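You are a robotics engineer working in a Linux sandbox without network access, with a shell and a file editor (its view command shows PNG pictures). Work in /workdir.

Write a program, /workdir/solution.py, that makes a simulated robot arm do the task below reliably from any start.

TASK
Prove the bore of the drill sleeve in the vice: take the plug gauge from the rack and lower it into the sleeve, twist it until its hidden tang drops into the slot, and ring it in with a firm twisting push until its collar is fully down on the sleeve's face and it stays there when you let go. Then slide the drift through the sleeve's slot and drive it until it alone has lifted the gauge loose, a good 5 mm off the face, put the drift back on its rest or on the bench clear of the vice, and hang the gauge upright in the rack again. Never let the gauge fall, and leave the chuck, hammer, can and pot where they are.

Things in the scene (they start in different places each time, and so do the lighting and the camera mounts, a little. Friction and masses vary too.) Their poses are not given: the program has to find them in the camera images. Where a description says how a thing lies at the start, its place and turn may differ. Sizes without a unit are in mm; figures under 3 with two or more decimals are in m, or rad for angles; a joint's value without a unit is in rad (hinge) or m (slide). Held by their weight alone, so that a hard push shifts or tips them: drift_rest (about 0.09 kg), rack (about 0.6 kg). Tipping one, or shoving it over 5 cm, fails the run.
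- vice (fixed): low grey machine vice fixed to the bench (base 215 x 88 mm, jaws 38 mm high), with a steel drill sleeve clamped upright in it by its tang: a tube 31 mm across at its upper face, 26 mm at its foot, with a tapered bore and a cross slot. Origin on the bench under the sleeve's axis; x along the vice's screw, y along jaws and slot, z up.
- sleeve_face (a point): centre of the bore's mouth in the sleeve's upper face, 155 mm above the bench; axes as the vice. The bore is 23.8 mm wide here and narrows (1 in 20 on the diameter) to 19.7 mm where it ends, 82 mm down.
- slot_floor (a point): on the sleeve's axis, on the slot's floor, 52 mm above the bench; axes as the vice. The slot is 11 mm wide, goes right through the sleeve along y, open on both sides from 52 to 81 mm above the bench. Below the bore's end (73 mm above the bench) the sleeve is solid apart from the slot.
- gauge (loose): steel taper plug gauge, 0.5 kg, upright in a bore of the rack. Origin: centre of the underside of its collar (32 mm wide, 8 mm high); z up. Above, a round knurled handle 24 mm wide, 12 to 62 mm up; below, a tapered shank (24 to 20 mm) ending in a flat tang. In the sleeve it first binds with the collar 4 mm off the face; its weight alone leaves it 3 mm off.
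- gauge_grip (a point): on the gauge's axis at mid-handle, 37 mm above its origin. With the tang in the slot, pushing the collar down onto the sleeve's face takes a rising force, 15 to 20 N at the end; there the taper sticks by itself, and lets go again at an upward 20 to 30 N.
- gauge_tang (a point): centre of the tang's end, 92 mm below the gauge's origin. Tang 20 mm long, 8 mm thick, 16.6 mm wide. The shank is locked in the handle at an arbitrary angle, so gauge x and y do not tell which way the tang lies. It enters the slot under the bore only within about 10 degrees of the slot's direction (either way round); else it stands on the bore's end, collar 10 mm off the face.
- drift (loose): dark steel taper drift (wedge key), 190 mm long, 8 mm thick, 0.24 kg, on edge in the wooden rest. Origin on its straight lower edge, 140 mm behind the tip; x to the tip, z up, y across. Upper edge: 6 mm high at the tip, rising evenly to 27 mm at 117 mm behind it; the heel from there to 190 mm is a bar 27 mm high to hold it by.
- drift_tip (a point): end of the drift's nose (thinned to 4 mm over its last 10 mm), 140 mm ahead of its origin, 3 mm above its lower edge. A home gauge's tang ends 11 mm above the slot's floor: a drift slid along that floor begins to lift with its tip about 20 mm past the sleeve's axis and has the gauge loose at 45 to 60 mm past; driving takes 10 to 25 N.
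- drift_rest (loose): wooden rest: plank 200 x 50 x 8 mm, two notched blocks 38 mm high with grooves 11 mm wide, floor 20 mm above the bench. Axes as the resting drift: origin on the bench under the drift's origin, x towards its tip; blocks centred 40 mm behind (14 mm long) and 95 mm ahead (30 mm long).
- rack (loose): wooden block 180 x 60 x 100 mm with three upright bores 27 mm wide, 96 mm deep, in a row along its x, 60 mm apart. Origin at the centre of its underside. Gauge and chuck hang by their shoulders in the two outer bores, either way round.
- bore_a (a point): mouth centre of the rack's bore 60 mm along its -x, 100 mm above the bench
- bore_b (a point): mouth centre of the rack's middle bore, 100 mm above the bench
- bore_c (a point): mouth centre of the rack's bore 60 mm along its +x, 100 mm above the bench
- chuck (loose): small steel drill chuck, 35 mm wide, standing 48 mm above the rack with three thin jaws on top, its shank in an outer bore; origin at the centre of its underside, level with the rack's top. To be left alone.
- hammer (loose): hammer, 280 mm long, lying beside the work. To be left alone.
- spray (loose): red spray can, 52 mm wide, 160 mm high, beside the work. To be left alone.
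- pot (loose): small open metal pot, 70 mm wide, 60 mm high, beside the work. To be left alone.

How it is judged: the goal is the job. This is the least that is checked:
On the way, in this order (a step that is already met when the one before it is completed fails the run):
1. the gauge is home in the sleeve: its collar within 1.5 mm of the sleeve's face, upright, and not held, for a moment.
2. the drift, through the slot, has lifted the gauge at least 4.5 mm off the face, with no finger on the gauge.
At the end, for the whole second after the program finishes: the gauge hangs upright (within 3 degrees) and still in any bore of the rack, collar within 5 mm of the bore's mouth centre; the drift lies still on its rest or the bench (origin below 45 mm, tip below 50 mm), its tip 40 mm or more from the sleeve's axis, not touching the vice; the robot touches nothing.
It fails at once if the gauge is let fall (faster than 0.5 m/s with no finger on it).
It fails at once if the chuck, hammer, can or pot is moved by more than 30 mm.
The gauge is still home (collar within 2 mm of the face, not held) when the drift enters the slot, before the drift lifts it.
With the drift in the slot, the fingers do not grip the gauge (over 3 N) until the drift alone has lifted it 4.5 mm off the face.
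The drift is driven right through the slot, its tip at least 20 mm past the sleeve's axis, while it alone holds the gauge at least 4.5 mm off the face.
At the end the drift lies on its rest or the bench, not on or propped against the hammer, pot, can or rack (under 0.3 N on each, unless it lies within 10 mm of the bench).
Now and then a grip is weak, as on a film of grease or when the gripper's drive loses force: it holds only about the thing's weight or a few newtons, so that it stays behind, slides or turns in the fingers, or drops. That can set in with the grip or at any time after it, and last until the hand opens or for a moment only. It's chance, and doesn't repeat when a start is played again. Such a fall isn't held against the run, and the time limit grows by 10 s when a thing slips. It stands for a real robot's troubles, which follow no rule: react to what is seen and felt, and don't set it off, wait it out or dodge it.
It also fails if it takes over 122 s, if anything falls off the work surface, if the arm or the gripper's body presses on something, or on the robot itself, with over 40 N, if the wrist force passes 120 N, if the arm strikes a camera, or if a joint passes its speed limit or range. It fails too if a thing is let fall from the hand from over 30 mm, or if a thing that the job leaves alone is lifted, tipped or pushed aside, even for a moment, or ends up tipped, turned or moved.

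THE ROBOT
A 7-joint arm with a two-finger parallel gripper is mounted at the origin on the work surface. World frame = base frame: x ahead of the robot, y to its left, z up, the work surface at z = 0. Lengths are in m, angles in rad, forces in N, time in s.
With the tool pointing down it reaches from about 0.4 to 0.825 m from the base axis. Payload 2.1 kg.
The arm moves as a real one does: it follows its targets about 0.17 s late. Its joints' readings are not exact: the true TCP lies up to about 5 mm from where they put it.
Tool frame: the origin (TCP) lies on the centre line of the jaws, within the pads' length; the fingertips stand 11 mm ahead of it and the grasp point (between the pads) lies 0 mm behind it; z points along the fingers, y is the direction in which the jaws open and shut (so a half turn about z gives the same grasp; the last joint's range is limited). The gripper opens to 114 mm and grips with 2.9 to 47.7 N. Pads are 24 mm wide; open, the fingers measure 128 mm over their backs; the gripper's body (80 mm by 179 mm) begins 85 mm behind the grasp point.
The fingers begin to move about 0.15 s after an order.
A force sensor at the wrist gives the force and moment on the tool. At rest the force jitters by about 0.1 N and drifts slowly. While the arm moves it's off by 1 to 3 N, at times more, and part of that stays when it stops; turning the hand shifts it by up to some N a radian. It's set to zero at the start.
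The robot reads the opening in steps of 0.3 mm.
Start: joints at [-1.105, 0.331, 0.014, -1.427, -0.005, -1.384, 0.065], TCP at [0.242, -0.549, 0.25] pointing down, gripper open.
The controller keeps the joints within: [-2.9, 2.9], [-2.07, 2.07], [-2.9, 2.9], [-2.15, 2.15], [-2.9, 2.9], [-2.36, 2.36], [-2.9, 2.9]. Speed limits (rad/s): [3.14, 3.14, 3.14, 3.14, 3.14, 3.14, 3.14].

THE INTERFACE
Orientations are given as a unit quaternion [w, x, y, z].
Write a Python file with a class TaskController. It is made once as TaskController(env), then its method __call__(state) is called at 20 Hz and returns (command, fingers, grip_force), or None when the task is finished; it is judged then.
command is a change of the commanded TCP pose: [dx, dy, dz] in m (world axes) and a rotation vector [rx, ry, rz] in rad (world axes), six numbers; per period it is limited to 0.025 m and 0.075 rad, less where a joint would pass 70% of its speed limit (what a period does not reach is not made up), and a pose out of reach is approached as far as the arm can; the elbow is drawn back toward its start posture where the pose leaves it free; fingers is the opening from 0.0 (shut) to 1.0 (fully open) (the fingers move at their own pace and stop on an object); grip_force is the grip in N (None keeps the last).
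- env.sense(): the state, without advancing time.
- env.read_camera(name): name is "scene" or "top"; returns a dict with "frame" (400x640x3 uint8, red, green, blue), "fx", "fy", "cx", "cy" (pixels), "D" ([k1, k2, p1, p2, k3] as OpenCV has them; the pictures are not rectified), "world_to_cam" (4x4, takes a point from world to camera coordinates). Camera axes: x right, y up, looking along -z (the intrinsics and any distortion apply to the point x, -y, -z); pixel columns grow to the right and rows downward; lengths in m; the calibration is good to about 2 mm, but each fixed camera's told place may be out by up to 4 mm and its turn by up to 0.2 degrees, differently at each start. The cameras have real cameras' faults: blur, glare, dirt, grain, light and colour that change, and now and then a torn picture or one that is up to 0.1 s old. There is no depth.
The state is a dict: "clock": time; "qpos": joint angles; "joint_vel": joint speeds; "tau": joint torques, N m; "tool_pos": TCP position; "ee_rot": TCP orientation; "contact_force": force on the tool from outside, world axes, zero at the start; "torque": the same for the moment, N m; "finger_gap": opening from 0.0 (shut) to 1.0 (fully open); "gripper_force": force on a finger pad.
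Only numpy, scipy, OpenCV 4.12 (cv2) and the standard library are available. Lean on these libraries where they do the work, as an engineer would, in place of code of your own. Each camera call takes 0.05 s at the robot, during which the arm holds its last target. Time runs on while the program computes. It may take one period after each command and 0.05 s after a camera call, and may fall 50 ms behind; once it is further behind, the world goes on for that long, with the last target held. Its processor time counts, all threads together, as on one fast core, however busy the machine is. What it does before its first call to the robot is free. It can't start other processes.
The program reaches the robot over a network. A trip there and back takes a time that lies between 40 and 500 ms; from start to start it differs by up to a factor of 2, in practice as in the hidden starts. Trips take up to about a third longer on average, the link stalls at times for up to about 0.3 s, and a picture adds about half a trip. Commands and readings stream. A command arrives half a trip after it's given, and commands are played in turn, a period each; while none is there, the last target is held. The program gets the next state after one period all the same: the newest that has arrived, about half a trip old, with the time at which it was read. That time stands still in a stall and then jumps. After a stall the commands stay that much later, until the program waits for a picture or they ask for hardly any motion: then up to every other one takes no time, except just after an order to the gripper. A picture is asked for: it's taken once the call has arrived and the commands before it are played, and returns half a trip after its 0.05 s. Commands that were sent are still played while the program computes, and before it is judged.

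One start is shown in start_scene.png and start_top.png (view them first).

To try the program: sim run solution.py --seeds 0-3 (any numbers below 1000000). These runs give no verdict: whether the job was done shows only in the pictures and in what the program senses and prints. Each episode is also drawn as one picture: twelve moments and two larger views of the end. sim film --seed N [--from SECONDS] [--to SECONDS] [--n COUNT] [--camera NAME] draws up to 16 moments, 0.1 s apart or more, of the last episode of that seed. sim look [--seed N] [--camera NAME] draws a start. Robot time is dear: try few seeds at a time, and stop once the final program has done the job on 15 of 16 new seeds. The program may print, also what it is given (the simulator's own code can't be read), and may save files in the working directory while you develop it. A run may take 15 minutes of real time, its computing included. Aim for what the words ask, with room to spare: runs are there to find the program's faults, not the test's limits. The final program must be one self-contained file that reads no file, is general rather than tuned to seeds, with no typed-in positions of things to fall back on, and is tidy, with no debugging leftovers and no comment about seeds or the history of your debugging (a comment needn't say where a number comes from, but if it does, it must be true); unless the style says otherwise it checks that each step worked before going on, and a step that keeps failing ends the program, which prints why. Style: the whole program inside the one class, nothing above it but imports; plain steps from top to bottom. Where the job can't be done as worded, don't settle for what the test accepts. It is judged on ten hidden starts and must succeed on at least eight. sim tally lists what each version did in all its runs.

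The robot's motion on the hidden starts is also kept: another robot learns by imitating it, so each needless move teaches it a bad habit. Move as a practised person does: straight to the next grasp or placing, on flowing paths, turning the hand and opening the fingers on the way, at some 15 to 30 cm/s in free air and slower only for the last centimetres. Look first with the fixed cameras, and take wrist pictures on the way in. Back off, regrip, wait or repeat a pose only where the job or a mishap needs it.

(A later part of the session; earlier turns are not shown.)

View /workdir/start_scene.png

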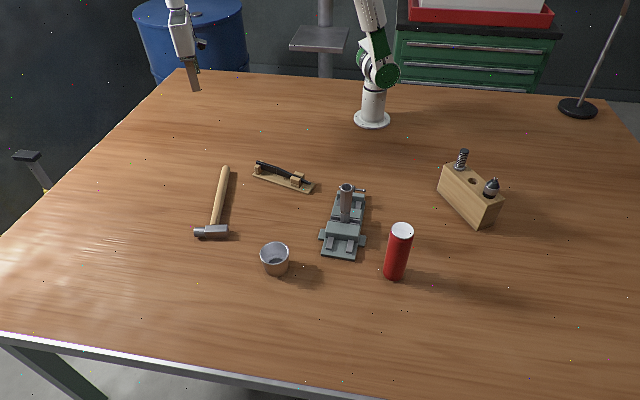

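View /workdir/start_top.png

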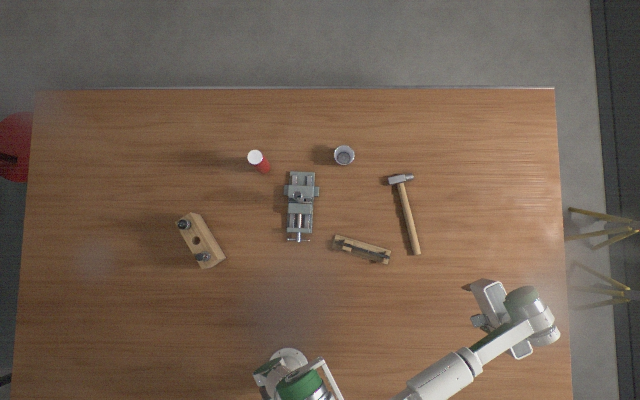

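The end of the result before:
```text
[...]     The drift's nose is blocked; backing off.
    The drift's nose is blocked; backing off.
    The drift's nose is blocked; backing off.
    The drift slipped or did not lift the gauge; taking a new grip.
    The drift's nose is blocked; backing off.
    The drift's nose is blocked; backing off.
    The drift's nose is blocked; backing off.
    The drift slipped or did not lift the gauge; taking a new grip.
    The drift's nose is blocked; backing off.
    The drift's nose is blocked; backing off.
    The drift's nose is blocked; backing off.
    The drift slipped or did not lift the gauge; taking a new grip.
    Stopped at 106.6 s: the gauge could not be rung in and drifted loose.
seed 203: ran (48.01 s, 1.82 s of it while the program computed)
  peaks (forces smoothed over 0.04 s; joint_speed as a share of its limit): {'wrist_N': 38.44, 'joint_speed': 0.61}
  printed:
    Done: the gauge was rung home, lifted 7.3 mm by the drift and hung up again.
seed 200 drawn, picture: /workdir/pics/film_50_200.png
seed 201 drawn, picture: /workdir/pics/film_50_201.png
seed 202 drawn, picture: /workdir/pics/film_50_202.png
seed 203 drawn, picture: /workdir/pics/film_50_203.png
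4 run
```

```bash
cd /workdir && sim film --seed 202 --from 22 --to 36 --n 12; cat devtail.py dump.py a4.py
```

View /workdir/pics/film_50_202.png

```text
picture: /workdir/pics/part_1_202.png


import pickle as _pk, time as _tm
_Base = TaskController
class TaskController(_Base):
    def __init__(self, env):
        super().__init__(env); self.L=[]; self.N=[]; self.P=[]
        np.set_printoptions(suppress=True, precision=4, linewidth=200)
    def note(self,*a):
        self.N.append((len(self.L),a))
        if a[0] not in ('find','survey'): print('%.1f'%self.states[-1]['clock'],*[np.round(x,4) if isinstance(x,(float,np.ndarray)) else x for x in a])
    def picture(self,name):
        c=super().picture(name); self.P.append((len(self.L),name,{k:v for k,v in c.items() if k not in('channels','gradients')})); return c
    def __call__(self,s):
        try: r=super().__call__(s)
        except Exception:
            import traceback; traceback.print_exc(); print(traceback.format_exc()); r=None
        self.L.append((dict(s),self.hand.copy(),self.gap))
        if r is None or len(self.L)%400==0:
            if not hasattr(self,'fn'): self.fn='/workdir/logs/t%d.pkl'%(_tm.time()*1000)
            _pk.dump((self.L,self.N,self.P),open(self.fn,'wb'))
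        return r
import pickle,sys,numpy as np
from scipy.spatial.transform import Rotation as Ro
np.set_printoptions(suppress=True,linewidth=200,precision=2)
L,N,P=pickle.load(open('logs/s%s.pkl'%sys.argv[1],'rb'));a,b,k=float(sys.argv[2]),float(sys.argv[3]),int(sys.argv[4])
for s,c,g in [l for l in L if a<=l[0]['clock']<=b][::k]:
  R=Ro.from_quat(s['ee_rot'],scalar_first=True)
  print('%.2f'%s['clock'],(c[:3]*1e3).round(1),(s['tool_pos']*1e3).round(1),(R.apply([0,0,1])[:2]*1e3).round(),'%.2f'%R.as_euler('xyz')[2],s['contact_force'].round(1),s['torque'].round(2),'%.1f %.1f'%(s['finger_gap']*114,s['gripper_force']))
from an import *
for s in sys.argv[1:]:
    L,N,sc=get(s); sv=[a for i,a in N if a[0]=='survey'][0]; v,rest,rack=sv[1][1],sv[2][1],sv[3][1]
    bare=t.loaded_rack_model[:2]+t.loaded_rack_model[4:]
    r0=rack; f=lambda p:(p*K)[[0,1,3]]
    n={a[0]:a for i,a in N}
    print(s,'rack',*[f(t.fit(c,bare,rack)[0]-r0) for c in (sc[min(1,len(sc)-1)],sc[-1])],'rest',f(t.fit(sc[-1],t.rest_model,rest)[0]-rest),'drift',f(t.fit(sc[-1],t.drift_model,rest,slide=6)[0]-rest),'aim err',(n['axis'][1]-n['shift'][2])*1e3 if 'axis' in n else '')
```

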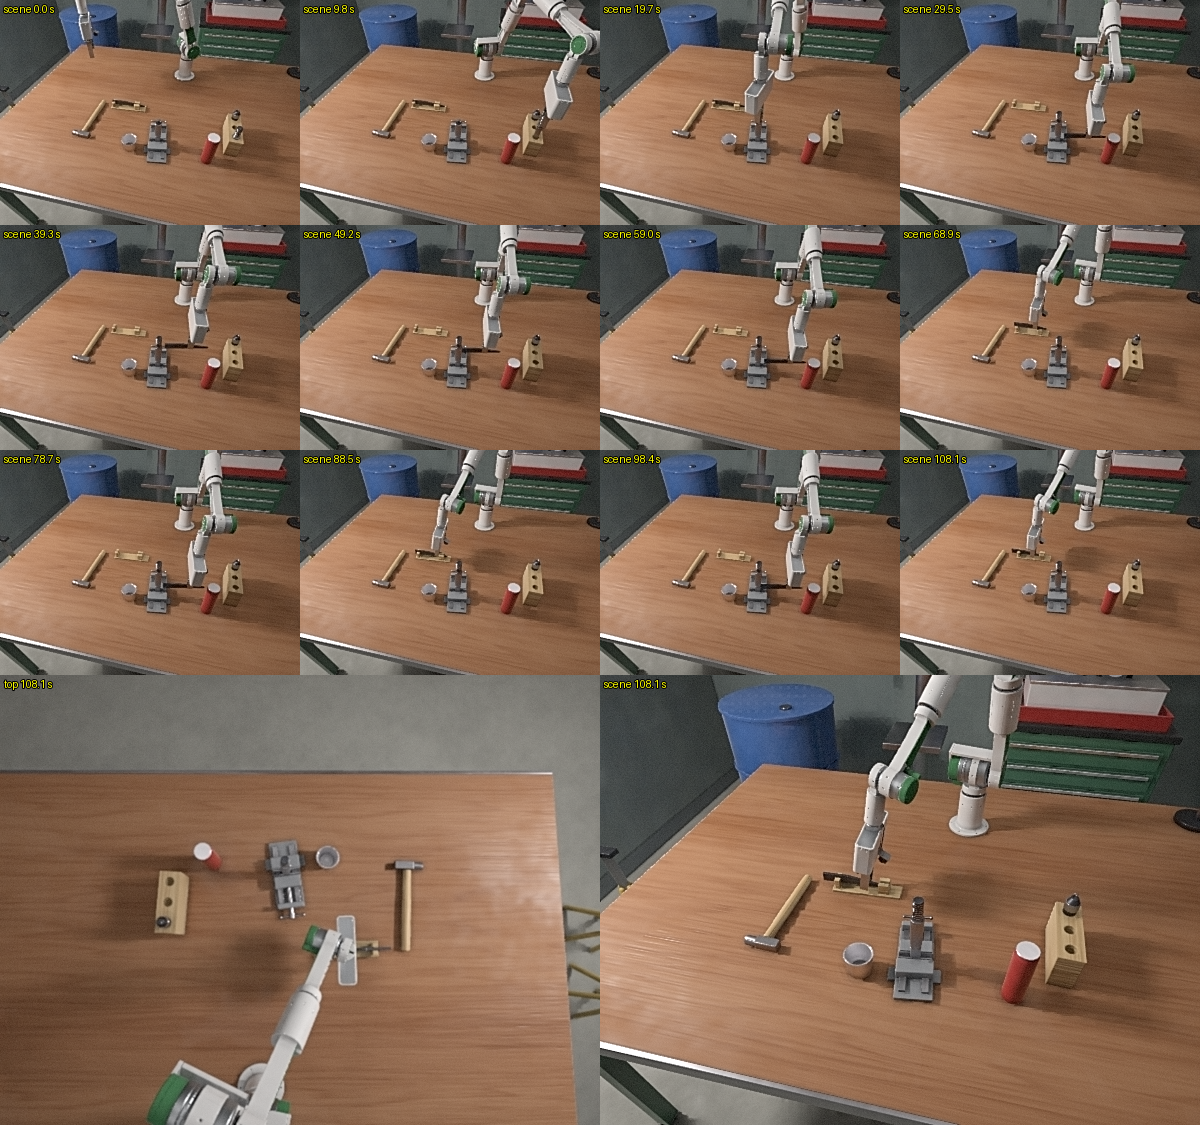

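```bash
cd /workdir && ls; ls data | head -3; cat t6.py an.py; grep -l "data/" *.py
```

```text
a2.py
a3.py
a4.py
a5.py
a6.py
a7.py
an.py
b1.py
b2.py
crops.py
data
dev.py
devtail.py
dump.py
e1.pkl
e1.py
faultA.py
faultB.py
faultC.py
go.sh
grab.py
logs
pics
pl.py
show.py
solution.py
src.py
start_scene.png
start_top.png
strip.py
t1.py
t2.py
t3.py
t4.py
t5.py
t6.py
util.py
v1.py
vis.py
s000.pkl
s001.pkl
s002.pkl
from util import *; import time
from src import TaskController as T
np.set_printoptions(suppress=True,precision=1,linewidth=200)
for s,d in enumerate(load()):
    class Env:
        def read_camera(self,n): return d[n][0]
    t=T(Env()); o=[]
    t.note=lambda *a:o.append(a)
    t0=time.process_time(); t.survey()
    print(s,'%.1fs'%(time.process_time()-t0),*[(a[1][:4],np.ravel(a[2]).tolist()) for a in o[:5]],t.rest*[1e3,1e3,0,57.3],t.bore*1e3,t.pot[:2]*1e3,t.can[:2]*1e3)
from util import *; import sys
from src import TaskController as T
np.set_printoptions(suppress=True,precision=1,linewidth=200)
class Env:
    def read_camera(self,n): return self.c
env=Env(); t=T(env); K=np.array([1e3,1e3,1e3,57.3])
def cam(c): env.c=c; return t.picture('scene')
def get(s):
    L,N,P=pickle.load(open('logs/s%s.pkl'%s,'rb')); return L,N,[cam(p[2]) for p in P if p[1]=='scene']
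if __name__=='__main__':
  for s in sys.argv[1:]:
    L,N,sc=get(s); sv=[a for i,a in N if a[0]=='survey'][0]; v,rest,rack=sv[1][1],sv[2][1],sv[3][1]
    bare=t.loaded_rack_model[:2]+t.loaded_rack_model[4:]
    r0=t.fit(sc[0],bare,rack)[0]
    print(s,'rack',[((t.fit(c,bare,rack,reach=(4,3,2,1.5))[0]-r0)*K)[[0,1,3]] for c in sc[2:]])
    both=t.rest_model+t.drift_model
    print('   rest',[((t.fit(c,t.rest_model,rest)[0]-rest)*K)[[0,1,3]] for c in (sc[0],sc[2],sc[3],sc[-1])],'drift',[((t.fit(c,t.drift_model,rest)[0]-rest)*K)[[0,1,3]] for c in (sc[0],sc[2],sc[-1])])
    i=[i for i,a in N if a[0]=='gripped'][0]
    print('   lift',[(round(l[0]['tool_pos'][2]*1e3),((l[0]['tool_pos'][:2]-L[i][1][:2])*1e3).round(1).tolist(),round(-(l[0]['torque'][1]-L[i-15][0]['torque'][1])/.24,1).item()) for l in L[i:i+36:4]])
grab.py
util.py
```

```bash
cd /workdir && cat grab.py util.py; ls data | wc -l
```

```text
import numpy as np, pickle, time, os
class TaskController:
    def __init__(self, env):
        self.env=env
    def __call__(self, s):
        d={'state':s,'scene':[],'top':[]}
        for i in range(2):
            for n in ('scene','top'):
                d[n].append(self.env.read_camera(n))
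        pickle.dump(d,open('/workdir/data/t%d.pkl'%(time.time()*1000),'wb'))
        print(np.round(s['qpos'],4),np.round(s['tool_pos'],4),self.env.sense()['clock'])
        return None
import pickle,glob,cv2,numpy as np
def load(): return [pickle.load(open(f,'rb')) for f in sorted(glob.glob('/workdir/data/s*.pkl'))]
def proj(c,P):
    P=np.asarray(P,float); T=c['world_to_cam']; q=P@T[:3,:3].T+T[:3,3]
    x=q[...,0]/-q[...,2]; y=q[...,1]/q[...,2]; k1,k2,p1,p2,k3=c['D']; r=x*x+y*y
    s=1+r*(k1+r*(k2+r*k3))
    return np.stack([c['fx']*(x*s+2*p1*x*y+p2*(r+2*x*x))+c['cx'],c['fy']*(y*s+p1*(r+2*y*y)+2*p2*x*y)+c['cy']],-1)
def rect(c,img,pose,z,xr,yr,res):
    X,Y=np.meshgrid(np.arange(xr[0],xr[1],res),np.arange(yr[1],yr[0],-res))
    co,si=np.cos(pose[2]),np.sin(pose[2])
    uv=proj(c,np.stack([pose[0]+co*X-si*Y,pose[1]+si*X+co*Y,X*0+z],-1)).astype(np.float32)
    return cv2.remap(img,uv[...,0],uv[...,1],cv2.INTER_CUBIC)
20
```

```bash
cd /workdir && for s in 202 $(seq 20 59); do sim run grab.py --seeds $s >/tmp/o.txt; mv data/t*.pkl data/s$(printf %03d $s).pkl; done; cat /tmp/o.txt
cat > t7.py <<'E'
from util import *; import time
from src import TaskController as T
np.set_printoptions(suppress=True,precision=1,linewidth=220)
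for s,d in enumerate(load()):
  for k in (0,1):
    class Env:
        def read_camera(self,n): return d[n][k]
    t=T(Env()); o=[]
    t.note=lambda *a:o.append(a)
    t0=time.process_time()
    try: t.survey(); r=(t.vice*[1e3,1e3,0,57.3])[[0,1,3]],(t.rest*[1e3,1e3,0,57.3])[[0,1,3]],t.bore.xy*1e3,round(t.slope,2)
    except T.Failed as e: r=[e]
    print(s,k,'%.1fs'%(time.process_time()-t0),*[(a[1][:4],np.ravel(a[2]).tolist()) for a in o[:3]],*r)
E
python3 t7.py
```

```text
seed 59: ran (2.68 s)
  peaks (forces smoothed over 0.04 s; joint_speed as a share of its limit): {'wrist_N': 0.17, 'joint_speed': 0.0}
  printed:
    [-1.1060e+00  3.3470e-01  1.7200e-02 -1.4315e+00 -2.0000e-04 -1.3835e+00
      6.5400e-02] [ 0.2435 -0.5468  0.2449] 1.2833
1 run
0 0 7.9s ('vice', [0.68, 0.65, 0.46, 0.5]) ('drif', [0.7, 0.65, 0.61, 0.5]) ('rack', [0.6, 0.6, 0.22, 0.39]) [460.5  63.8 340.4] [ 636.2 -312.2   97.6] [533.8 190.8] 0.0
0 1 2.9s ('vice', [0.68, 0.65, 0.46, 0.51]) ('drif', [0.7, 0.66, 0.61, 0.52]) ('rack', [0.6, 0.61, 0.22, 0.38]) [460.5  63.7 340.5] [ 636.3 -312.3   97.6] [533.9 190.6] 0.0
1 0 2.7s ('vice', [0.7, 0.77, 0.52, 0.47]) ('drif', [0.75, 0.72, 0.67, 0.49]) ('rack', [0.68, 0.65, 0.67, 0.65]) [667.5 -36.1  18.1] [ 506.  -269.5   91.6] [609.8 207.2] 0.13
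1 1 2.4s ('vice', [0.7, 0.77, 0.52, 0.48]) ('drif', [0.75, 0.72, 0.67, 0.48]) ('rack', [0.67, 0.65, 0.67, 0.65]) [667.5 -36.1  18.1] [ 506.  -269.5   91.6] [609.8 207.2] 0.13
2 0 3.1s ('vice', [0.73, 0.71, 0.51, 0.44]) ('drif', [0.65, 0.63, 0.57, 0.43]) ('rack', [0.59, 0.59, 0.44, 0.59]) [590.3 -23.1 343.6] [ 440.8 -344.9   54.9] [639.  219.5] 0.0
2 1 3.7s ('vice', [0.72, 0.71, 0.49, 0.44]) ('drif', [0.65, 0.62, 0.59, 0.42]) ('rack', [0.6, 0.59, 0.57, 0.59]) [590.3 -23.1 343.6] [ 440.8 -344.8   54.9] [639.  219.4] 0.0
3 0 2.5s ('vice', [0.68, 0.74, 0.49, 0.45]) ('drif', [0.71, 0.74, 0.62, 0.49]) ('rack', [0.65, 0.64, 0.28, 0.24]) [508.8 -25.9   3.4] [ 571.3 -372.2   80.3] [553.5 215.6] 0.0
3 1 2.4s ('vice', [0.68, 0.74, 0.48, 0.44]) ('drif', [0.71, 0.74, 0.63, 0.46]) ('rack', [0.66, 0.65, 0.28, 0.23]) [508.8 -25.9   3.4] [ 571.3 -372.2   80.3] [553.5 215.6] 0.0
4 0 3.4s ('vice', [0.7, 0.66, 0.5, 0.47]) ('drif', [0.58, 0.74, 0.46, 0.32]) ('rack', [0.68, 0.53, 0.28, 0.38]) [472.   75.3 343.2] [ 638.9 -186.7   87.7] [555.8 170.5] 0.0
4 1 3.6s ('vice', [0.7, 0.66, 0.5, 0.47]) ('drif', [0.58, 0.74, 0.46, 0.5]) ('rack', [0.69, 0.54, 0.27, 0.39]) [472.   75.4 343.1] [ 638.9 -186.7   87.7] [555.7 170.6] 0.0
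5 0 4.1s ('vice', [0.67, 0.7, 0.47, 0.49]) ('drif', [0.74, 0.63, 0.64, 0.49]) ('rack', [0.65, 0.63, 0.22, 0.41]) [652.7  -0.7 351.5] [ 473.1 -276.    69.9] [413.1 216.7] 0.12
5 1 3.6s ('vice', [0.67, 0.71, 0.47, 0.52]) ('drif', [0.74, 0.63, 0.64, 0.47]) ('rack', [0.65, 0.62, 0.22, 0.43]) [652.9  -0.7 351.4] [ 473.2 -276.1   70. ] [413.1 216.7] 0.12
6 0 3.2s ('vice', [0.72, 0.66, 0.53, 0.52]) ('drif', [0.69, 0.62, 0.61, 0.43]) ('rack', [0.64, 0.61, 0.33, 0.35]) [502.  -22.8 355.1] [ 630.9 -256.1   93.4] [424.  155.4] 0.0
6 1 3.3s ('vice', [0.73, 0.66, 0.54, 0.52]) ('drif', [0.71, 0.64, 0.65, 0.42]) ('rack', [0.64, 0.62, 0.38, 0.36]) [502.  -22.9 355.1] [ 630.7 -256.1   93.4] [424.  155.5] 0.0
7 0 3.7s ('vice', [0.71, 0.74, 0.46, 0.46]) ('drif', [0.74, 0.71, 0.66, 0.38]) ('rack', [0.64, 0.63, 0.64, 0.63]) [569.3  42.  349. ] [ 457.5 -225.4   94.7] [492.4 300.5] 0.0
7 1 3.0s ('vice', [0.72, 0.73, 0.46, 0.46]) ('drif', [0.73, 0.7, 0.66, 0.39]) ('rack', [0.64, 0.63, 0.64, 0.63]) [569.3  42.  349. ] [ 457.5 -225.4   94.7] [492.3 300.5] 0.0
8 0 1.7s ('vice', [0.69, 0.67, 0.51, 0.44]) ('drif', [0.69, 0.67, 0.61, 0.36]) ('rack', [0.63, 0.56, 0.29, 0.25]) [472.8   7.9  11.5] [ 552.9 -219.8   87.9] [691.9 112.4] 0.0
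8 1 2.0s ('vice', [0.69, 0.67, 0.51, 0.44]) ('drif', [0.69, 0.67, 0.61, 0.37]) ('rack', [0.63, 0.56, 0.29, 0.25]) [472.8   7.9  11.5] [ 553.  -219.8   87.9] [692.  112.3] 0.0
9 0 2.9s ('vice', [0.7, 0.76, 0.56, 0.49]) ('drif', [0.73, 0.67, 0.67, 0.45]) ('rack', [0.59, 0.53, 0.3, 0.28]) [636.6 -55.3  11.1] [ 607.5 -310.3  104.8] [627.5 174.9] 0.13
9 1 3.6s ('vice', [0.71, 0.76, 0.56, 0.5]) ('drif', [0.73, 0.67, 0.66, 0.45]) ('rack', [0.58, 0.53, 0.33, 0.28]) [636.6 -55.3  11.1] [ 607.4 -310.3  104.8] [627.2 174.7] 0.13
10 0 2.9s ('vice', [0.72, 0.7, 0.5, 0.43]) ('drif', [0.76, 0.71, 0.68, 0.43]) ('rack', [0.62, 0.65, 0.33, 0.25]) [594.7 -49.7 345.9] [ 418.3 -354.1   95.4] [403.2 237.8] 0.0
10 1 2.0s ('vice', [0.73, 0.7, 0.5, 0.43]) ('drif', [0.76, 0.72, 0.68, 0.48]) ('rack', [0.62, 0.65, 0.32, 0.24]) [594.7 -49.7 345.9] [ 418.3 -354.1   95.4] [403.2 237.7] 0.0
11 0 2.0s ('vice', [0.68, 0.71, 0.46, 0.43]) ('drif', [0.58, 0.64, 0.52, 0.39]) ('rack', [0.61, 0.61, 0.31, 0.2]) [652.5  -6.7 341.2] [ 428.6 -356.4   58.6] [485.8 302.4] 0.0
11 1 2.7s ('vice', [0.66, 0.71, 0.43, 0.44]) ('drif', [0.62, 0.64, 0.53, 0.39]) ('rack', [0.61, 0.61, 0.28, 0.21]) [652.5  -6.6 341.2] [ 428.6 -356.4   58.6] [485.8 302.4] 0.0
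12 0 2.6s ('vice', [0.72, 0.71, 0.53, 0.45]) ('drif', [0.72, 0.63, 0.64, 0.42]) ('rack', [0.61, 0.62, 0.22, 0.24]) [552.7  60.5 347.2] [ 564.1 -261.4   84.6] [373.7 279.5] 0.0
12 1 3.4s ('vice', [0.72, 0.71, 0.53, 0.45]) ('drif', [0.72, 0.63, 0.63, 0.43]) ('rack', [0.62, 0.62, 0.23, 0.25]) [552.7  60.5 347.2] [ 564.1 -261.3   84.5] [373.7 279.5] 0.0
13 0 2.5s ('vice', [0.67, 0.73, 0.46, 0.46]) ('drif', [0.71, 0.72, 0.64, 0.48]) ('rack', [0.62, 0.62, 0.33, 0.3]) [599.2  97.7 350.4] [ 504.7 -140.8   91.5] [622.4 224.2] 0.0
13 1 3.3s ('vice', [0.68, 0.72, 0.44, 0.45]) ('drif', [0.69, 0.72, 0.6, 0.49]) ('rack', [0.63, 0.61, 0.33, 0.31]) [599.3  97.8 350.4] [ 504.7 -141.1   91.5] [622.5 224.2] 0.0
14 0 3.9s ('vice', [0.73, 0.69, 0.5, 0.53]) ('drif', [0.73, 0.67, 0.63, 0.55]) ('rack', [0.62, 0.61, 0.33, 0.41]) [518.   32.4  14.5] [ 500.2 -372.7   82.8] [528.3 355.4] 0.0
14 1 2.5s ('vice', [0.73, 0.68, 0.49, 0.51]) ('drif', [0.74, 0.7, 0.64, 0.54]) ('rack', [0.62, 0.6, 0.31, 0.41]) [518.   32.5  14.6] [ 500.2 -372.8   82.8] [528.3 355.4] 0.0
15 0 3.3s ('vice', [0.7, 0.71, 0.45, 0.42]) ('drif', [0.68, 0.62, 0.59, 0.42]) ('rack', [0.66, 0.6, 0.21, 0.22]) [649.4  13.1 341.8] [ 624.1 -325.5   89.4] [448.9 153.4] 0.0
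15 1 3.3s ('vice', [0.71, 0.72, 0.42, 0.42]) ('drif', [0.67, 0.62, 0.58, 0.41]) ('rack', [0.67, 0.6, 0.25, 0.18]) [649.4  13.1 341.8] [ 624.1 -325.6   89.4] [448.8 153.4] 0.0
16 0 2.2s ('vice', [0.71, 0.69, 0.53, 0.46]) ('drif', [0.71, 0.63, 0.62, 0.4]) ('rack', [0.61, 0.54, 0.3, 0.2]) [486.  -11.3 353.9] [ 541.1 -232.4  113.6] [616.8 308.8] 0.0
16 1 3.1s ('vice', [0.71, 0.69, 0.53, 0.45]) ('drif', [0.71, 0.63, 0.63, 0.39]) ('rack', [0.63, 0.54, 0.32, 0.18]) [486.  -11.3 353.9] [ 541.1 -232.6  113.5] [616.8 308.7] 0.0
17 0 2.9s ('vice', [0.72, 0.7, 0.5, 0.44]) ('drif', [0.73, 0.68, 0.67, 0.45]) ('rack', [0.61, 0.59, 0.25, 0.23]) [622.8 -27.  354.6] [ 452.5 -247.4   95.9] [334.6 255.4] 0.1
17 1 3.2s ('vice', [0.72, 0.7, 0.5, 0.44]) ('drif', [0.73, 0.68, 0.68, 0.44]) ('rack', [0.61, 0.59, 0.24, 0.23]) [622.8 -27.  354.6] [ 452.5 -247.4   95.9] [334.6 255.4] 0.1
18 0 2.5s ('vice', [0.72, 0.64, 0.55, 0.42]) ('drif', [0.76, 0.71, 0.69, 0.48]) ('rack', [0.66, 0.66, 0.53, 0.66]) [438.8 -61.5 343.4] [ 479.  -329.1   76.1] [490.8 329.6] 0.0
18 1 3.5s ('vice', [0.72, 0.65, 0.55, 0.42]) ('drif', [0.75, 0.71, 0.69, 0.48]) ('rack', [0.66, 0.66, 0.52, 0.67]) [438.8 -61.4 343.4] [ 479.  -329.1   76.1] [490.9 329.6] 0.0
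19 0 3.1s ('vice', [0.69, 0.69, 0.48, 0.49]) ('drif', [0.7, 0.72, 0.65, 0.49]) ('rack', [0.61, 0.65, 0.27, 0.29]) [439.4  48.7 342.5] [ 552.3 -269.    92.3] [472.1 263.2] 0.0
19 1 3.5s ('vice', [0.69, 0.68, 0.49, 0.48]) ('drif', [0.7, 0.72, 0.65, 0.5]) ('rack', [0.61, 0.65, 0.27, 0.24]) [439.4  48.7 342.5] [ 552.2 -269.    92.3] [472.1 263.2] 0.0
20 0 3.0s ('vice', [0.66, 0.75, 0.51, 0.52]) ('drif', [0.71, 0.71, 0.64, 0.48]) ('rack', [0.68, 0.65, 0.68, 0.65]) [661.3 -50.4   1. ] [ 448.4 -409.3   90.2] [659.8 118.6] 0.15
20 1 4.3s ('vice', [0.66, 0.75, 0.51, 0.53]) ('drif', [0.71, 0.72, 0.64, 0.48]) ('rack', [0.69, 0.65, 0.68, 0.65]) [661.3 -50.4   1. ] [ 448.4 -409.4   90.2] [659.7 118.6] 0.15
21 0 2.8s ('vice', [0.76, 0.64, 0.53, 0.38]) ('drif', [0.62, 0.61, 0.54, 0.37]) ('rack', [0.61, 0.62, 0.29, 0.15]) [ 604.2 -100.5  343.5] [ 397.8 -348.2   53. ] [617.4 314.9] 0.0
21 1 2.5s ('vice', [0.76, 0.65, 0.53, 0.38]) ('drif', [0.63, 0.62, 0.55, 0.38]) ('rack', [0.61, 0.62, 0.31, 0.2]) [ 604.2 -100.5  343.5] [ 397.8 -348.2   53. ] [617.4 314.8] 0.0
22 0 2.7s ('vice', [0.69, 0.68, 0.51, 0.5]) ('drif', [0.69, 0.63, 0.62, 0.4]) ('rack', [0.56, 0.6, 0.25, 0.21]) [574.7 -23.3   6.1] [ 620.  -240.   110.8] [642.9 308.7] 0.0
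22 1 2.0s ('vice', [0.69, 0.68, 0.51, 0.49]) ('drif', [0.69, 0.63, 0.62, 0.38]) ('rack', [0.56, 0.59, 0.25, 0.21]) [574.7 -23.3   6.1] [ 620.  -240.   110.9] [642.9 308.8] 0.0
23 0 2.6s ('vice', [0.68, 0.72, 0.47, 0.43]) ('drif', [0.7, 0.76, 0.5, 0.51]) ('rack', [0.61, 0.61, 0.61, 0.61]) [669.8  35.4 344.4] [ 589.5 -183.2   86.2] [559.6 237.8] 0.0
23 1 3.5s ('vice', [0.68, 0.72, 0.47, 0.43]) ('drif', [0.7, 0.76, 0.61, 0.54]) ('rack', [0.61, 0.61, 0.61, 0.61]) [669.8  35.4 344.4] [ 589.5 -183.2   86.2] [559.6 237.8] 0.0
24 0 2.6s ('vice', [0.71, 0.67, 0.49, 0.43]) ('drif', [0.66, 0.63, 0.57, 0.39]) ('rack', [0.58, 0.6, 0.32, 0.24]) [516.8 118.    0.4] [ 560.1 -355.9   67.9] [540.5 333.7] 0.0
24 1 2.2s ('vice', [0.72, 0.66, 0.49, 0.42]) ('drif', [0.66, 0.63, 0.57, 0.4]) ('rack', [0.6, 0.59, 0.32, 0.23]) [516.8 118.    0.4] [ 560.1 -355.9   67.9] [540.5 333.7] 0.0
25 0 2.6s ('vice', [0.71, 0.69, 0.53, 0.44]) ('drif', [0.76, 0.53, 0.68, 0.36]) ('rack', [0.59, 0.59, 0.3, 0.22]) [ 445.6 -141.   354.7] [ 412.6 -365.1   90.7] [606.5 240.1] 0.0
25 1 2.7s ('vice', [0.69, 0.7, 0.51, 0.45]) ('drif', [0.75, 0.52, 0.67, 0.36]) ('rack', [0.59, 0.57, 0.31, 0.23]) [ 445.7 -141.   354.7] [ 412.6 -365.2   90.7] [606.5 240.1] 0.0
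26 0 2.4s ('vice', [0.73, 0.73, 0.54, 0.45]) ('drif', [0.67, 0.5, 0.42, 0.72]) ('rack', [0.62, 0.64, 0.62, 0.64]) [490.8  39.2   8.6] [ 501.4 -112.5  266.7] [411.5 317.7] 0.0
26 1 3.0s ('vice', [0.73, 0.73, 0.53, 0.45]) ('drif', [0.72, 0.71, 0.67, 0.49]) ('rack', [0.61, 0.63, 0.61, 0.63]) [490.8  39.2   8.6] [ 496.2 -201.5   86.6] [411.5 317.6] 0.0
27 0 3.0s ('vice', [0.68, 0.7, 0.48, 0.47]) ('drif', [0.73, 0.59, 0.66, 0.42]) ('rack', [0.62, 0.64, 0.36, 0.19]) [677.   16.4 353. ] [ 464.  -357.7   69.1] [467.8 333.4] 0.14
27 1 2.0s ('vice', [0.68, 0.7, 0.47, 0.46]) ('drif', [0.73, 0.59, 0.66, 0.42]) ('rack', [0.62, 0.65, 0.35, 0.19]) [677.   16.4 353. ] [ 464.  -357.7   69.1] [467.8 333.4] 0.14
28 0 1.9s ('vice', [0.7, 0.65, 0.47, 0.45]) ('drif', [0.77, 0.74, 0.75, 0.55]) ('rack', [0.62, 0.57, 0.28, 0.27]) [466.6  88.5 341.4] [ 507.2 -266.1  116.3] [658.3 222.4] 0.0
28 1 2.6s ('vice', [0.69, 0.65, 0.47, 0.45]) ('drif', [0.77, 0.74, 0.75, 0.55]) ('rack', [0.62, 0.57, 0.28, 0.26]) [466.6  88.4 341.4] [ 507.2 -266.1  116.3] [658.6 222.3] 0.0
29 0 2.1s ('vice', [0.69, 0.62, 0.5, 0.4]) ('drif', [0.71, 0.58, 0.63, 0.35]) ('rack', [0.65, 0.64, 0.2, 0.19]) [545.2  38.1 350.5] [ 393.5 -373.    66.8] [576.6 382.6] 0.0
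29 1 2.0s ('vice', [0.69, 0.62, 0.5, 0.39]) ('drif', [0.7, 0.58, 0.62, 0.35]) ('rack', [0.65, 0.64, 0.19, 0.17]) [545.2  38.1 350.6] [ 393.5 -372.9   66.8] [576.6 382.6] 0.0
30 0 2.4s ('vice', [0.7, 0.73, 0.49, 0.46]) ('drif', [0.72, 0.71, 0.61, 0.46]) ('rack', [0.6, 0.6, 0.21, 0.27]) [647.9  68.8   3.7] [ 512.  -268.7   72.5] [549.  362.3] 0.08
30 1 2.3s ('vice', [0.7, 0.73, 0.48, 0.46]) ('drif', [0.72, 0.71, 0.6, 0.47]) ('rack', [0.6, 0.59, 0.2, 0.17]) [647.9  68.8   3.7] [ 512.  -268.7   72.6] [549.  362.3] 0.08
31 0 2.7s ('vice', [0.67, 0.76, 0.49, 0.46]) ('drif', [0.75, 0.74, 0.73, 0.49]) ('rack', [0.67, 0.58, 0.33, 0.24]) [638.1 -45.1  -1. ] [ 442.9 -186.6   91.4] [480.7 130.8] 0.15
31 1 2.0s ('vice', [0.67, 0.75, 0.5, 0.46]) ('drif', [0.74, 0.74, 0.72, 0.49]) ('rack', [0.68, 0.58, 0.29, 0.3]) [638.1 -45.2  -1. ] [ 442.9 -186.5   91.3] [480.8 130.8] 0.15
32 0 2.3s ('vice', [0.69, 0.75, 0.46, 0.45]) ('drif', [0.7, 0.79, 0.66, 0.56]) ('rack', [0.59, 0.65, 0.24, 0.17]) [642.2 -23.9 352.9] [ 556.2 -297.6   92.1] [396.4 370.2] 0.0
32 1 3.6s ('vice', [0.69, 0.75, 0.46, 0.45]) ('drif', [0.71, 0.79, 0.66, 0.55]) ('rack', [0.59, 0.65, 0.24, 0.17]) [642.2 -23.9 352.9] [ 556.2 -297.7   92.1] [396.4 370.2] 0.0
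33 0 3.3s ('vice', [0.71, 0.69, 0.49, 0.46]) ('drif', [0.68, 0.74, 0.61, 0.5]) ('rack', [0.62, 0.63, 0.36, 0.27]) [463.6  71.  350.1] [ 562.1 -236.5   99.9] [490.  374.5] 0.0
33 1 3.3s ('vice', [0.71, 0.69, 0.49, 0.46]) ('drif', [0.67, 0.74, 0.61, 0.5]) ('rack', [0.62, 0.64, 0.36, 0.23]) [463.6  71.  350.1] [ 562.1 -236.5  100. ] [490.  374.5] 0.0
34 0 2.7s ('vice', [0.71, 0.65, 0.48, 0.48]) ('drif', [0.71, 0.72, 0.64, 0.54]) ('rack', [0.62, 0.65, 0.37, 0.42]) [450.2  48.5   6.1] [ 616.4 -292.7  106.7] [460.  219.6] 0.0
34 1 3.2s ('vice', [0.71, 0.66, 0.48, 0.49]) ('drif', [0.71, 0.72, 0.64, 0.52]) ('rack', [0.62, 0.64, 0.28, 0.32]) [450.3  48.4   6.1] [ 616.3 -292.8  106.6] [460.2 219.7] 0.0
35 0 2.8s ('vice', [0.73, 0.7, 0.54, 0.47]) ('drif', [0.71, 0.66, 0.62, 0.43]) ('rack', [0.63, 0.69, 0.38, 0.49]) [456.1  32.1  17.9] [ 559.7 -376.    99. ] [448.3 269.4] 0.0
35 1 2.9s ('vice', [0.73, 0.71, 0.54, 0.47]) ('drif', [0.71, 0.67, 0.62, 0.45]) ('rack', [0.63, 0.69, 0.44, 0.68]) [456.1  32.1  17.9] [ 559.7 -376.1   99. ] [448.3 269.4] 0.0
36 0 3.2s ('vice', [0.72, 0.72, 0.47, 0.46]) ('drif', [0.73, 0.75, 0.66, 0.52]) ('rack', [0.64, 0.61, 0.63, 0.61]) [550.4  82.9  -3.8] [ 485.1 -294.7   98.5] [536.3 260.5] 0.0
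36 1 2.4s ('vice', [0.72, 0.72, 0.47, 0.46]) ('drif', [0.73, 0.75, 0.66, 0.52]) ('rack', [0.63, 0.61, 0.62, 0.61]) [550.4  82.9  -3.9] [ 485.1 -294.7   98.5] [536.3 260.5] 0.0
37 0 3.4s ('vice', [0.72, 0.66, 0.53, 0.43]) ('drif', [0.77, 0.55, 0.69, 0.44]) ('rack', [0.68, 0.63, 0.22, 0.25]) [509.8 -70.6   8.1] [ 398.6 -300.4   61.8] [513.8  86.1] 0.0
37 1 2.9s ('vice', [0.73, 0.66, 0.54, 0.43]) ('drif', [0.78, 0.55, 0.69, 0.44]) ('rack', [0.68, 0.64, 0.21, 0.26]) [509.8 -70.6   8.1] [ 398.5 -300.4   61.8] [513.8  86. ] 0.0
38 0 2.8s ('vice', [0.75, 0.67, 0.51, 0.42]) ('drif', [0.73, 0.6, 0.66, 0.37]) ('rack', [0.66, 0.67, 0.66, 0.67]) [486.9  50.7   5.3] [ 439.  -361.    73.8] [434.6 229.1] 0.0
38 1 2.8s ('vice', [0.75, 0.67, 0.51, 0.43]) ('drif', [0.73, 0.59, 0.66, 0.37]) ('rack', [0.66, 0.67, 0.66, 0.67]) [486.9  50.8   5.3] [ 439.  -361.    73.8] [434.7 229.1] 0.0
39 0 3.0s ('vice', [0.61, 0.74, 0.47, 0.45]) ('drif', [0.45, 0.67, 0.36, 0.48]) ('rack', [0.63, 0.59, 0.62, 0.59]) [657.2 -88.7 352.3] [ 572.4 -317.9   81.1] [590.4 119.6] 0.17
39 1 2.8s ('vice', [0.61, 0.74, 0.47, 0.44]) ('drif', [0.46, 0.67, 0.37, 0.47]) ('rack', [0.64, 0.59, 0.62, 0.59]) [657.2 -88.7 352.2] [ 572.3 -318.    81. ] [590.4 119.6] 0.17
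40 0 3.1s ('vice', [0.71, 0.68, 0.52, 0.5]) ('drif', [0.77, 0.56, 0.68, 0.41]) ('rack', [0.7, 0.6, 0.33, 0.28]) [470.5  36.9 342.3] [ 438.3 -349.6   70.5] [448.5 184.2] 0.0
40 1 2.8s ('vice', [0.71, 0.68, 0.51, 0.51]) ('drif', [0.76, 0.56, 0.68, 0.4]) ('rack', [0.7, 0.6, 0.33, 0.28]) [470.4  36.9 342.3] [ 438.3 -349.6   70.5] [447.8 184.4] 0.0
41 0 2.9s ('vice', [0.65, 0.71, 0.48, 0.44]) ('drif', [0.71, 0.68, 0.61, 0.45]) ('rack', [0.59, 0.61, 0.23, 0.25]) [654.5  83.7  13.2] [ 634.2 -311.7   92.8] [594.3 352.3] 0.0
41 1 2.8s ('vice', [0.65, 0.71, 0.48, 0.44]) ('drif', [0.71, 0.68, 0.61, 0.44]) ('rack', [0.59, 0.61, 0.24, 0.24]) [654.5  83.7  13.2] [ 634.2 -311.7   92.8] [594.3 352.4] 0.0
42 0 2.1s ('vice', [0.74, 0.71, 0.55, 0.49]) ('drif', [0.64, 0.48, 0.47, 0.43]) the drift is not to be seen
42 1 1.9s ('vice', [0.74, 0.71, 0.55, 0.49]) ('drif', [0.64, 0.48, 0.46, 0.41]) the drift is not to be seen
43 0 2.1s ('vice', [0.7, 0.7, 0.5, 0.44]) ('drif', [0.74, 0.75, 0.66, 0.5]) ('rack', [0.67, 0.63, 0.3, 0.26]) [650.9  44.7  13.8] [ 533.8 -201.3   86.6] [359.8 268.9] 0.08
43 1 2.4s ('vice', [0.7, 0.69, 0.51, 0.43]) ('drif', [0.74, 0.74, 0.66, 0.5]) ('rack', [0.66, 0.63, 0.3, 0.26]) [650.9  44.7  13.8] [ 533.8 -201.4   86.6] [359.7 268.9] 0.08
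44 0 3.2s ('vice', [0.71, 0.62, 0.5, 0.47]) ('drif', [0.73, 0.66, 0.68, 0.47]) ('rack', [0.61, 0.61, 0.36, 0.38]) [587.6  67.3  18.9] [ 447.6 -201.9   85.9] [583.6 316.8] 0.0
44 1 2.6s ('vice', [0.71, 0.63, 0.5, 0.46]) ('drif', [0.73, 0.66, 0.62, 0.42]) ('rack', [0.62, 0.6, 0.36, 0.37]) [587.7  67.4  18.9] [ 447.6 -201.9   86. ] [583.5 316.9] 0.0
45 0 3.6s ('vice', [0.68, 0.68, 0.51, 0.53]) ('drif', [0.74, 0.55, 0.66, 0.47]) ('rack', [0.64, 0.64, 0.37, 0.4]) [635.  -38.   12.6] [ 515.6 -341.7   83.8] [661.2 158.7] 0.12
45 1 2.5s ('vice', [0.68, 0.66, 0.52, 0.49]) ('drif', [0.74, 0.55, 0.65, 0.42]) ('rack', [0.64, 0.6, 0.35, 0.42]) [635.2 -37.9  12.4] [ 515.8 -341.8   83.8] [661.1 158.5] 0.12
46 0 3.2s ('vice', [0.69, 0.72, 0.51, 0.46]) ('drif', [0.75, 0.74, 0.69, 0.51]) ('rack', [0.68, 0.63, 0.21, 0.21]) [577.7 -47.4   4.9] [ 488.3 -279.3   92.7] [418.  180.2] 0.0
46 1 2.7s ('vice', [0.7, 0.72, 0.52, 0.46]) ('drif', [0.75, 0.74, 0.7, 0.51]) ('rack', [0.68, 0.63, 0.21, 0.21]) [577.7 -47.4   4.9] [ 488.3 -279.3   92.7] [418.  180.2] 0.0
47 0 2.3s ('vice', [0.73, 0.64, 0.54, 0.42]) ('drif', [0.71, 0.66, 0.6, 0.47]) ('rack', [0.63, 0.59, 0.46, 0.59]) [550.3 -69.5 344.2] [ 437.6 -389.9   92.9] [368.9 296.9] 0.0
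47 1 2.5s ('vice', [0.73, 0.64, 0.54, 0.42]) ('drif', [0.7, 0.66, 0.59, 0.46]) ('rack', [0.63, 0.59, 0.39, 0.41]) [550.3 -69.5 344.2] [ 437.6 -389.9   92.9] [369.  296.9] 0.0
48 0 2.5s ('vice', [0.71, 0.67, 0.52, 0.54]) ('drif', [0.7, 0.72, 0.61, 0.56]) ('rack', [0.67, 0.58, 0.66, 0.57]) [438.  -18.1   7.7] [ 457.1 -282.    92.6] [443.9 133.1] 0.0
48 1 2.9s ('vice', [0.71, 0.67, 0.52, 0.54]) ('drif', [0.7, 0.71, 0.6, 0.53]) ('rack', [0.66, 0.6, 0.66, 0.6]) [438.1 -18.1   7.7] [ 457.1 -281.8   92.5] [443.5 133.1] 0.0
49 0 3.1s ('vice', [0.7, 0.75, 0.51, 0.51]) ('drif', [0.73, 0.59, 0.36, 0.44]) ('rack', [0.64, 0.67, 0.28, 0.31]) [627.9  38.3   5. ] [ 581.2 -234.8  108.1] [477.  352.7] 0.07
49 1 3.1s ('vice', [0.71, 0.76, 0.51, 0.51]) ('drif', [0.73, 0.62, 0.4, 0.37]) ('rack', [0.64, 0.65, 0.28, 0.32]) [627.9  38.4   4.9] [ 581.2 -234.7  108.2] [476.9 352.8] 0.07
50 0 2.3s ('vice', [0.73, 0.71, 0.53, 0.47]) ('drif', [0.69, 0.72, 0.61, 0.5]) ('rack', [0.61, 0.63, 0.29, 0.29]) [559.8   2.5  19.1] [ 468.1 -282.5   91.5] [582.  343.7] 0.08
50 1 2.9s ('vice', [0.73, 0.71, 0.53, 0.47]) ('drif', [0.69, 0.72, 0.62, 0.5]) ('rack', [0.61, 0.63, 0.35, 0.27]) [559.8   2.4  19.1] [ 468.1 -282.6   91.5] [582.  343.7] 0.08
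51 0 2.7s ('vice', [0.69, 0.62, 0.49, 0.47]) ('drif', [0.72, 0.55, 0.64, 0.4]) ('rack', [0.64, 0.65, 0.28, 0.34]) [462.3  65.5 348.8] [ 513.6 -400.8   84.6] [517.2 409.5] 0.0
51 1 2.8s ('vice', [0.69, 0.62, 0.49, 0.46]) ('drif', [0.71, 0.57, 0.64, 0.34]) ('rack', [0.64, 0.65, 0.28, 0.31]) [462.3  65.5 348.8] [ 513.6 -401.    84.7] [517.2 409.4] 0.0
52 0 2.6s ('vice', [0.67, 0.66, 0.46, 0.44]) ('drif', [0.68, 0.7, 0.59, 0.45]) ('rack', [0.67, 0.6, 0.3, 0.29]) [601.8  98.2 340.2] [ 564.2 -128.9   86. ] [442.6 262.4] 0.0
52 1 2.6s ('vice', [0.67, 0.65, 0.46, 0.43]) ('drif', [0.68, 0.7, 0.59, 0.45]) ('rack', [0.67, 0.59, 0.31, 0.28]) [601.8  98.2 340.2] [ 564.2 -128.9   86. ] [442.6 262.4] 0.0
53 0 3.4s ('vice', [0.74, 0.61, 0.51, 0.46]) ('drif', [0.67, 0.71, 0.42, 0.47]) ('rack', [0.65, 0.62, 0.31, 0.31]) [556.2  73.7  17.5] [ 563.5 -190.1  108.8] [389.1 325.7] 0.0
53 1 2.7s ('vice', [0.74, 0.62, 0.52, 0.44]) ('drif', [0.69, 0.7, 0.42, 0.47]) ('rack', [0.65, 0.62, 0.31, 0.31]) [556.3  73.7  17.5] [ 563.4 -190.2  108.7] [389.1 325.7] 0.0
54 0 2.8s ('vice', [0.7, 0.72, 0.5, 0.45]) ('drif', [0.74, 0.58, 0.64, 0.42]) ('rack', [0.74, 0.66, 0.29, 0.22]) [538.1 -50.4   3.1] [ 390.1 -357.1   63. ] [414.4 270.9] 0.0
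54 1 2.6s ('vice', [0.7, 0.72, 0.52, 0.45]) ('drif', [0.74, 0.58, 0.65, 0.41]) ('rack', [0.74, 0.67, 0.29, 0.23]) [538.1 -50.4   3.1] [ 390.1 -357.1   63. ] [414.5 270.9] 0.0
55 0 2.5s ('vice', [0.69, 0.73, 0.48, 0.47]) ('drif', [0.7, 0.68, 0.64, 0.44]) ('rack', [0.64, 0.64, 0.31, 0.28]) [652.9 114.2 349.2] [ 557.9 -349.6  103.1] [477.7 259.1] 0.0
55 1 2.3s ('vice', [0.69, 0.73, 0.48, 0.47]) ('drif', [0.7, 0.67, 0.64, 0.45]) ('rack', [0.62, 0.62, 0.32, 0.29]) [652.9 114.1 349.2] [ 557.9 -349.6  103.1] [477.7 259.1] 0.0
56 0 2.3s ('vice', [0.73, 0.72, 0.53, 0.46]) ('drif', [0.75, 0.66, 0.48, 0.33]) ('rack', [0.63, 0.61, 0.2, 0.23]) [557.5   0.3   8.9] [ 551.3 -296.4   86.1] [552.1 312.8] 0.0
56 1 2.7s ('vice', [0.73, 0.73, 0.52, 0.45]) ('drif', [0.75, 0.66, 0.48, 0.33]) ('rack', [0.62, 0.6, 0.2, 0.17]) [557.5   0.3   8.9] [ 551.3 -296.3   86.1] [552.1 312.9] 0.0
57 0 2.5s ('vice', [0.68, 0.67, 0.47, 0.47]) ('drif', [0.76, 0.71, 0.67, 0.46]) ('rack', [0.67, 0.66, 0.36, 0.32]) [494.   95.6 353.5] [ 538.8 -226.7  106.5] [434.8 221.7] 0.0
57 1 2.5s ('vice', [0.68, 0.67, 0.46, 0.47]) ('drif', [0.76, 0.71, 0.67, 0.45]) ('rack', [0.67, 0.65, 0.38, 0.27]) [494.   95.6 353.5] [ 538.8 -226.7  106.5] [434.7 221.7] 0.0
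58 0 2.5s ('vice', [0.72, 0.74, 0.53, 0.45]) ('drif', [0.77, 0.69, 0.68, 0.49]) ('rack', [0.63, 0.63, 0.29, 0.26]) [627.  -66.2 348.4] [ 478.4 -282.1   83.2] [450.5 325.7] 0.0
58 1 2.9s ('vice', [0.72, 0.75, 0.53, 0.45]) ('drif', [0.76, 0.69, 0.68, 0.49]) ('rack', [0.64, 0.62, 0.3, 0.27]) [627.  -66.2 348.4] [ 478.4 -282.1   83.2] [450.5 325.7] 0.0
59 0 2.7s ('vice', [0.68, 0.69, 0.48, 0.45]) ('drif', [0.72, 0.69, 0.46, 0.41]) ('rack', [0.64, 0.65, 0.63, 0.65]) [490.8  44.3 355.1] [ 460.5 -392.1   94. ] [476.9 302.9] 0.0
59 1 2.7s ('vice', [0.68, 0.7, 0.48, 0.45]) ('drif', [0.72, 0.7, 0.69, 0.51]) ('rack', [0.64, 0.65, 0.64, 0.65]) [490.8  44.3 355.1] [ 460.4 -392.1   94. ] [476.8 302.9] 0.0
60 0 1.9s ('vice', [0.64, 0.7, 0.5, 0.52]) ('drif', [0.59, 0.46, 0.51, 0.39]) the drift is not to be seen
60 1 2.2s ('vice', [0.64, 0.69, 0.49, 0.5]) ('drif', [0.66, 0.48, 0.53, 0.4]) the drift is not to be seen
```

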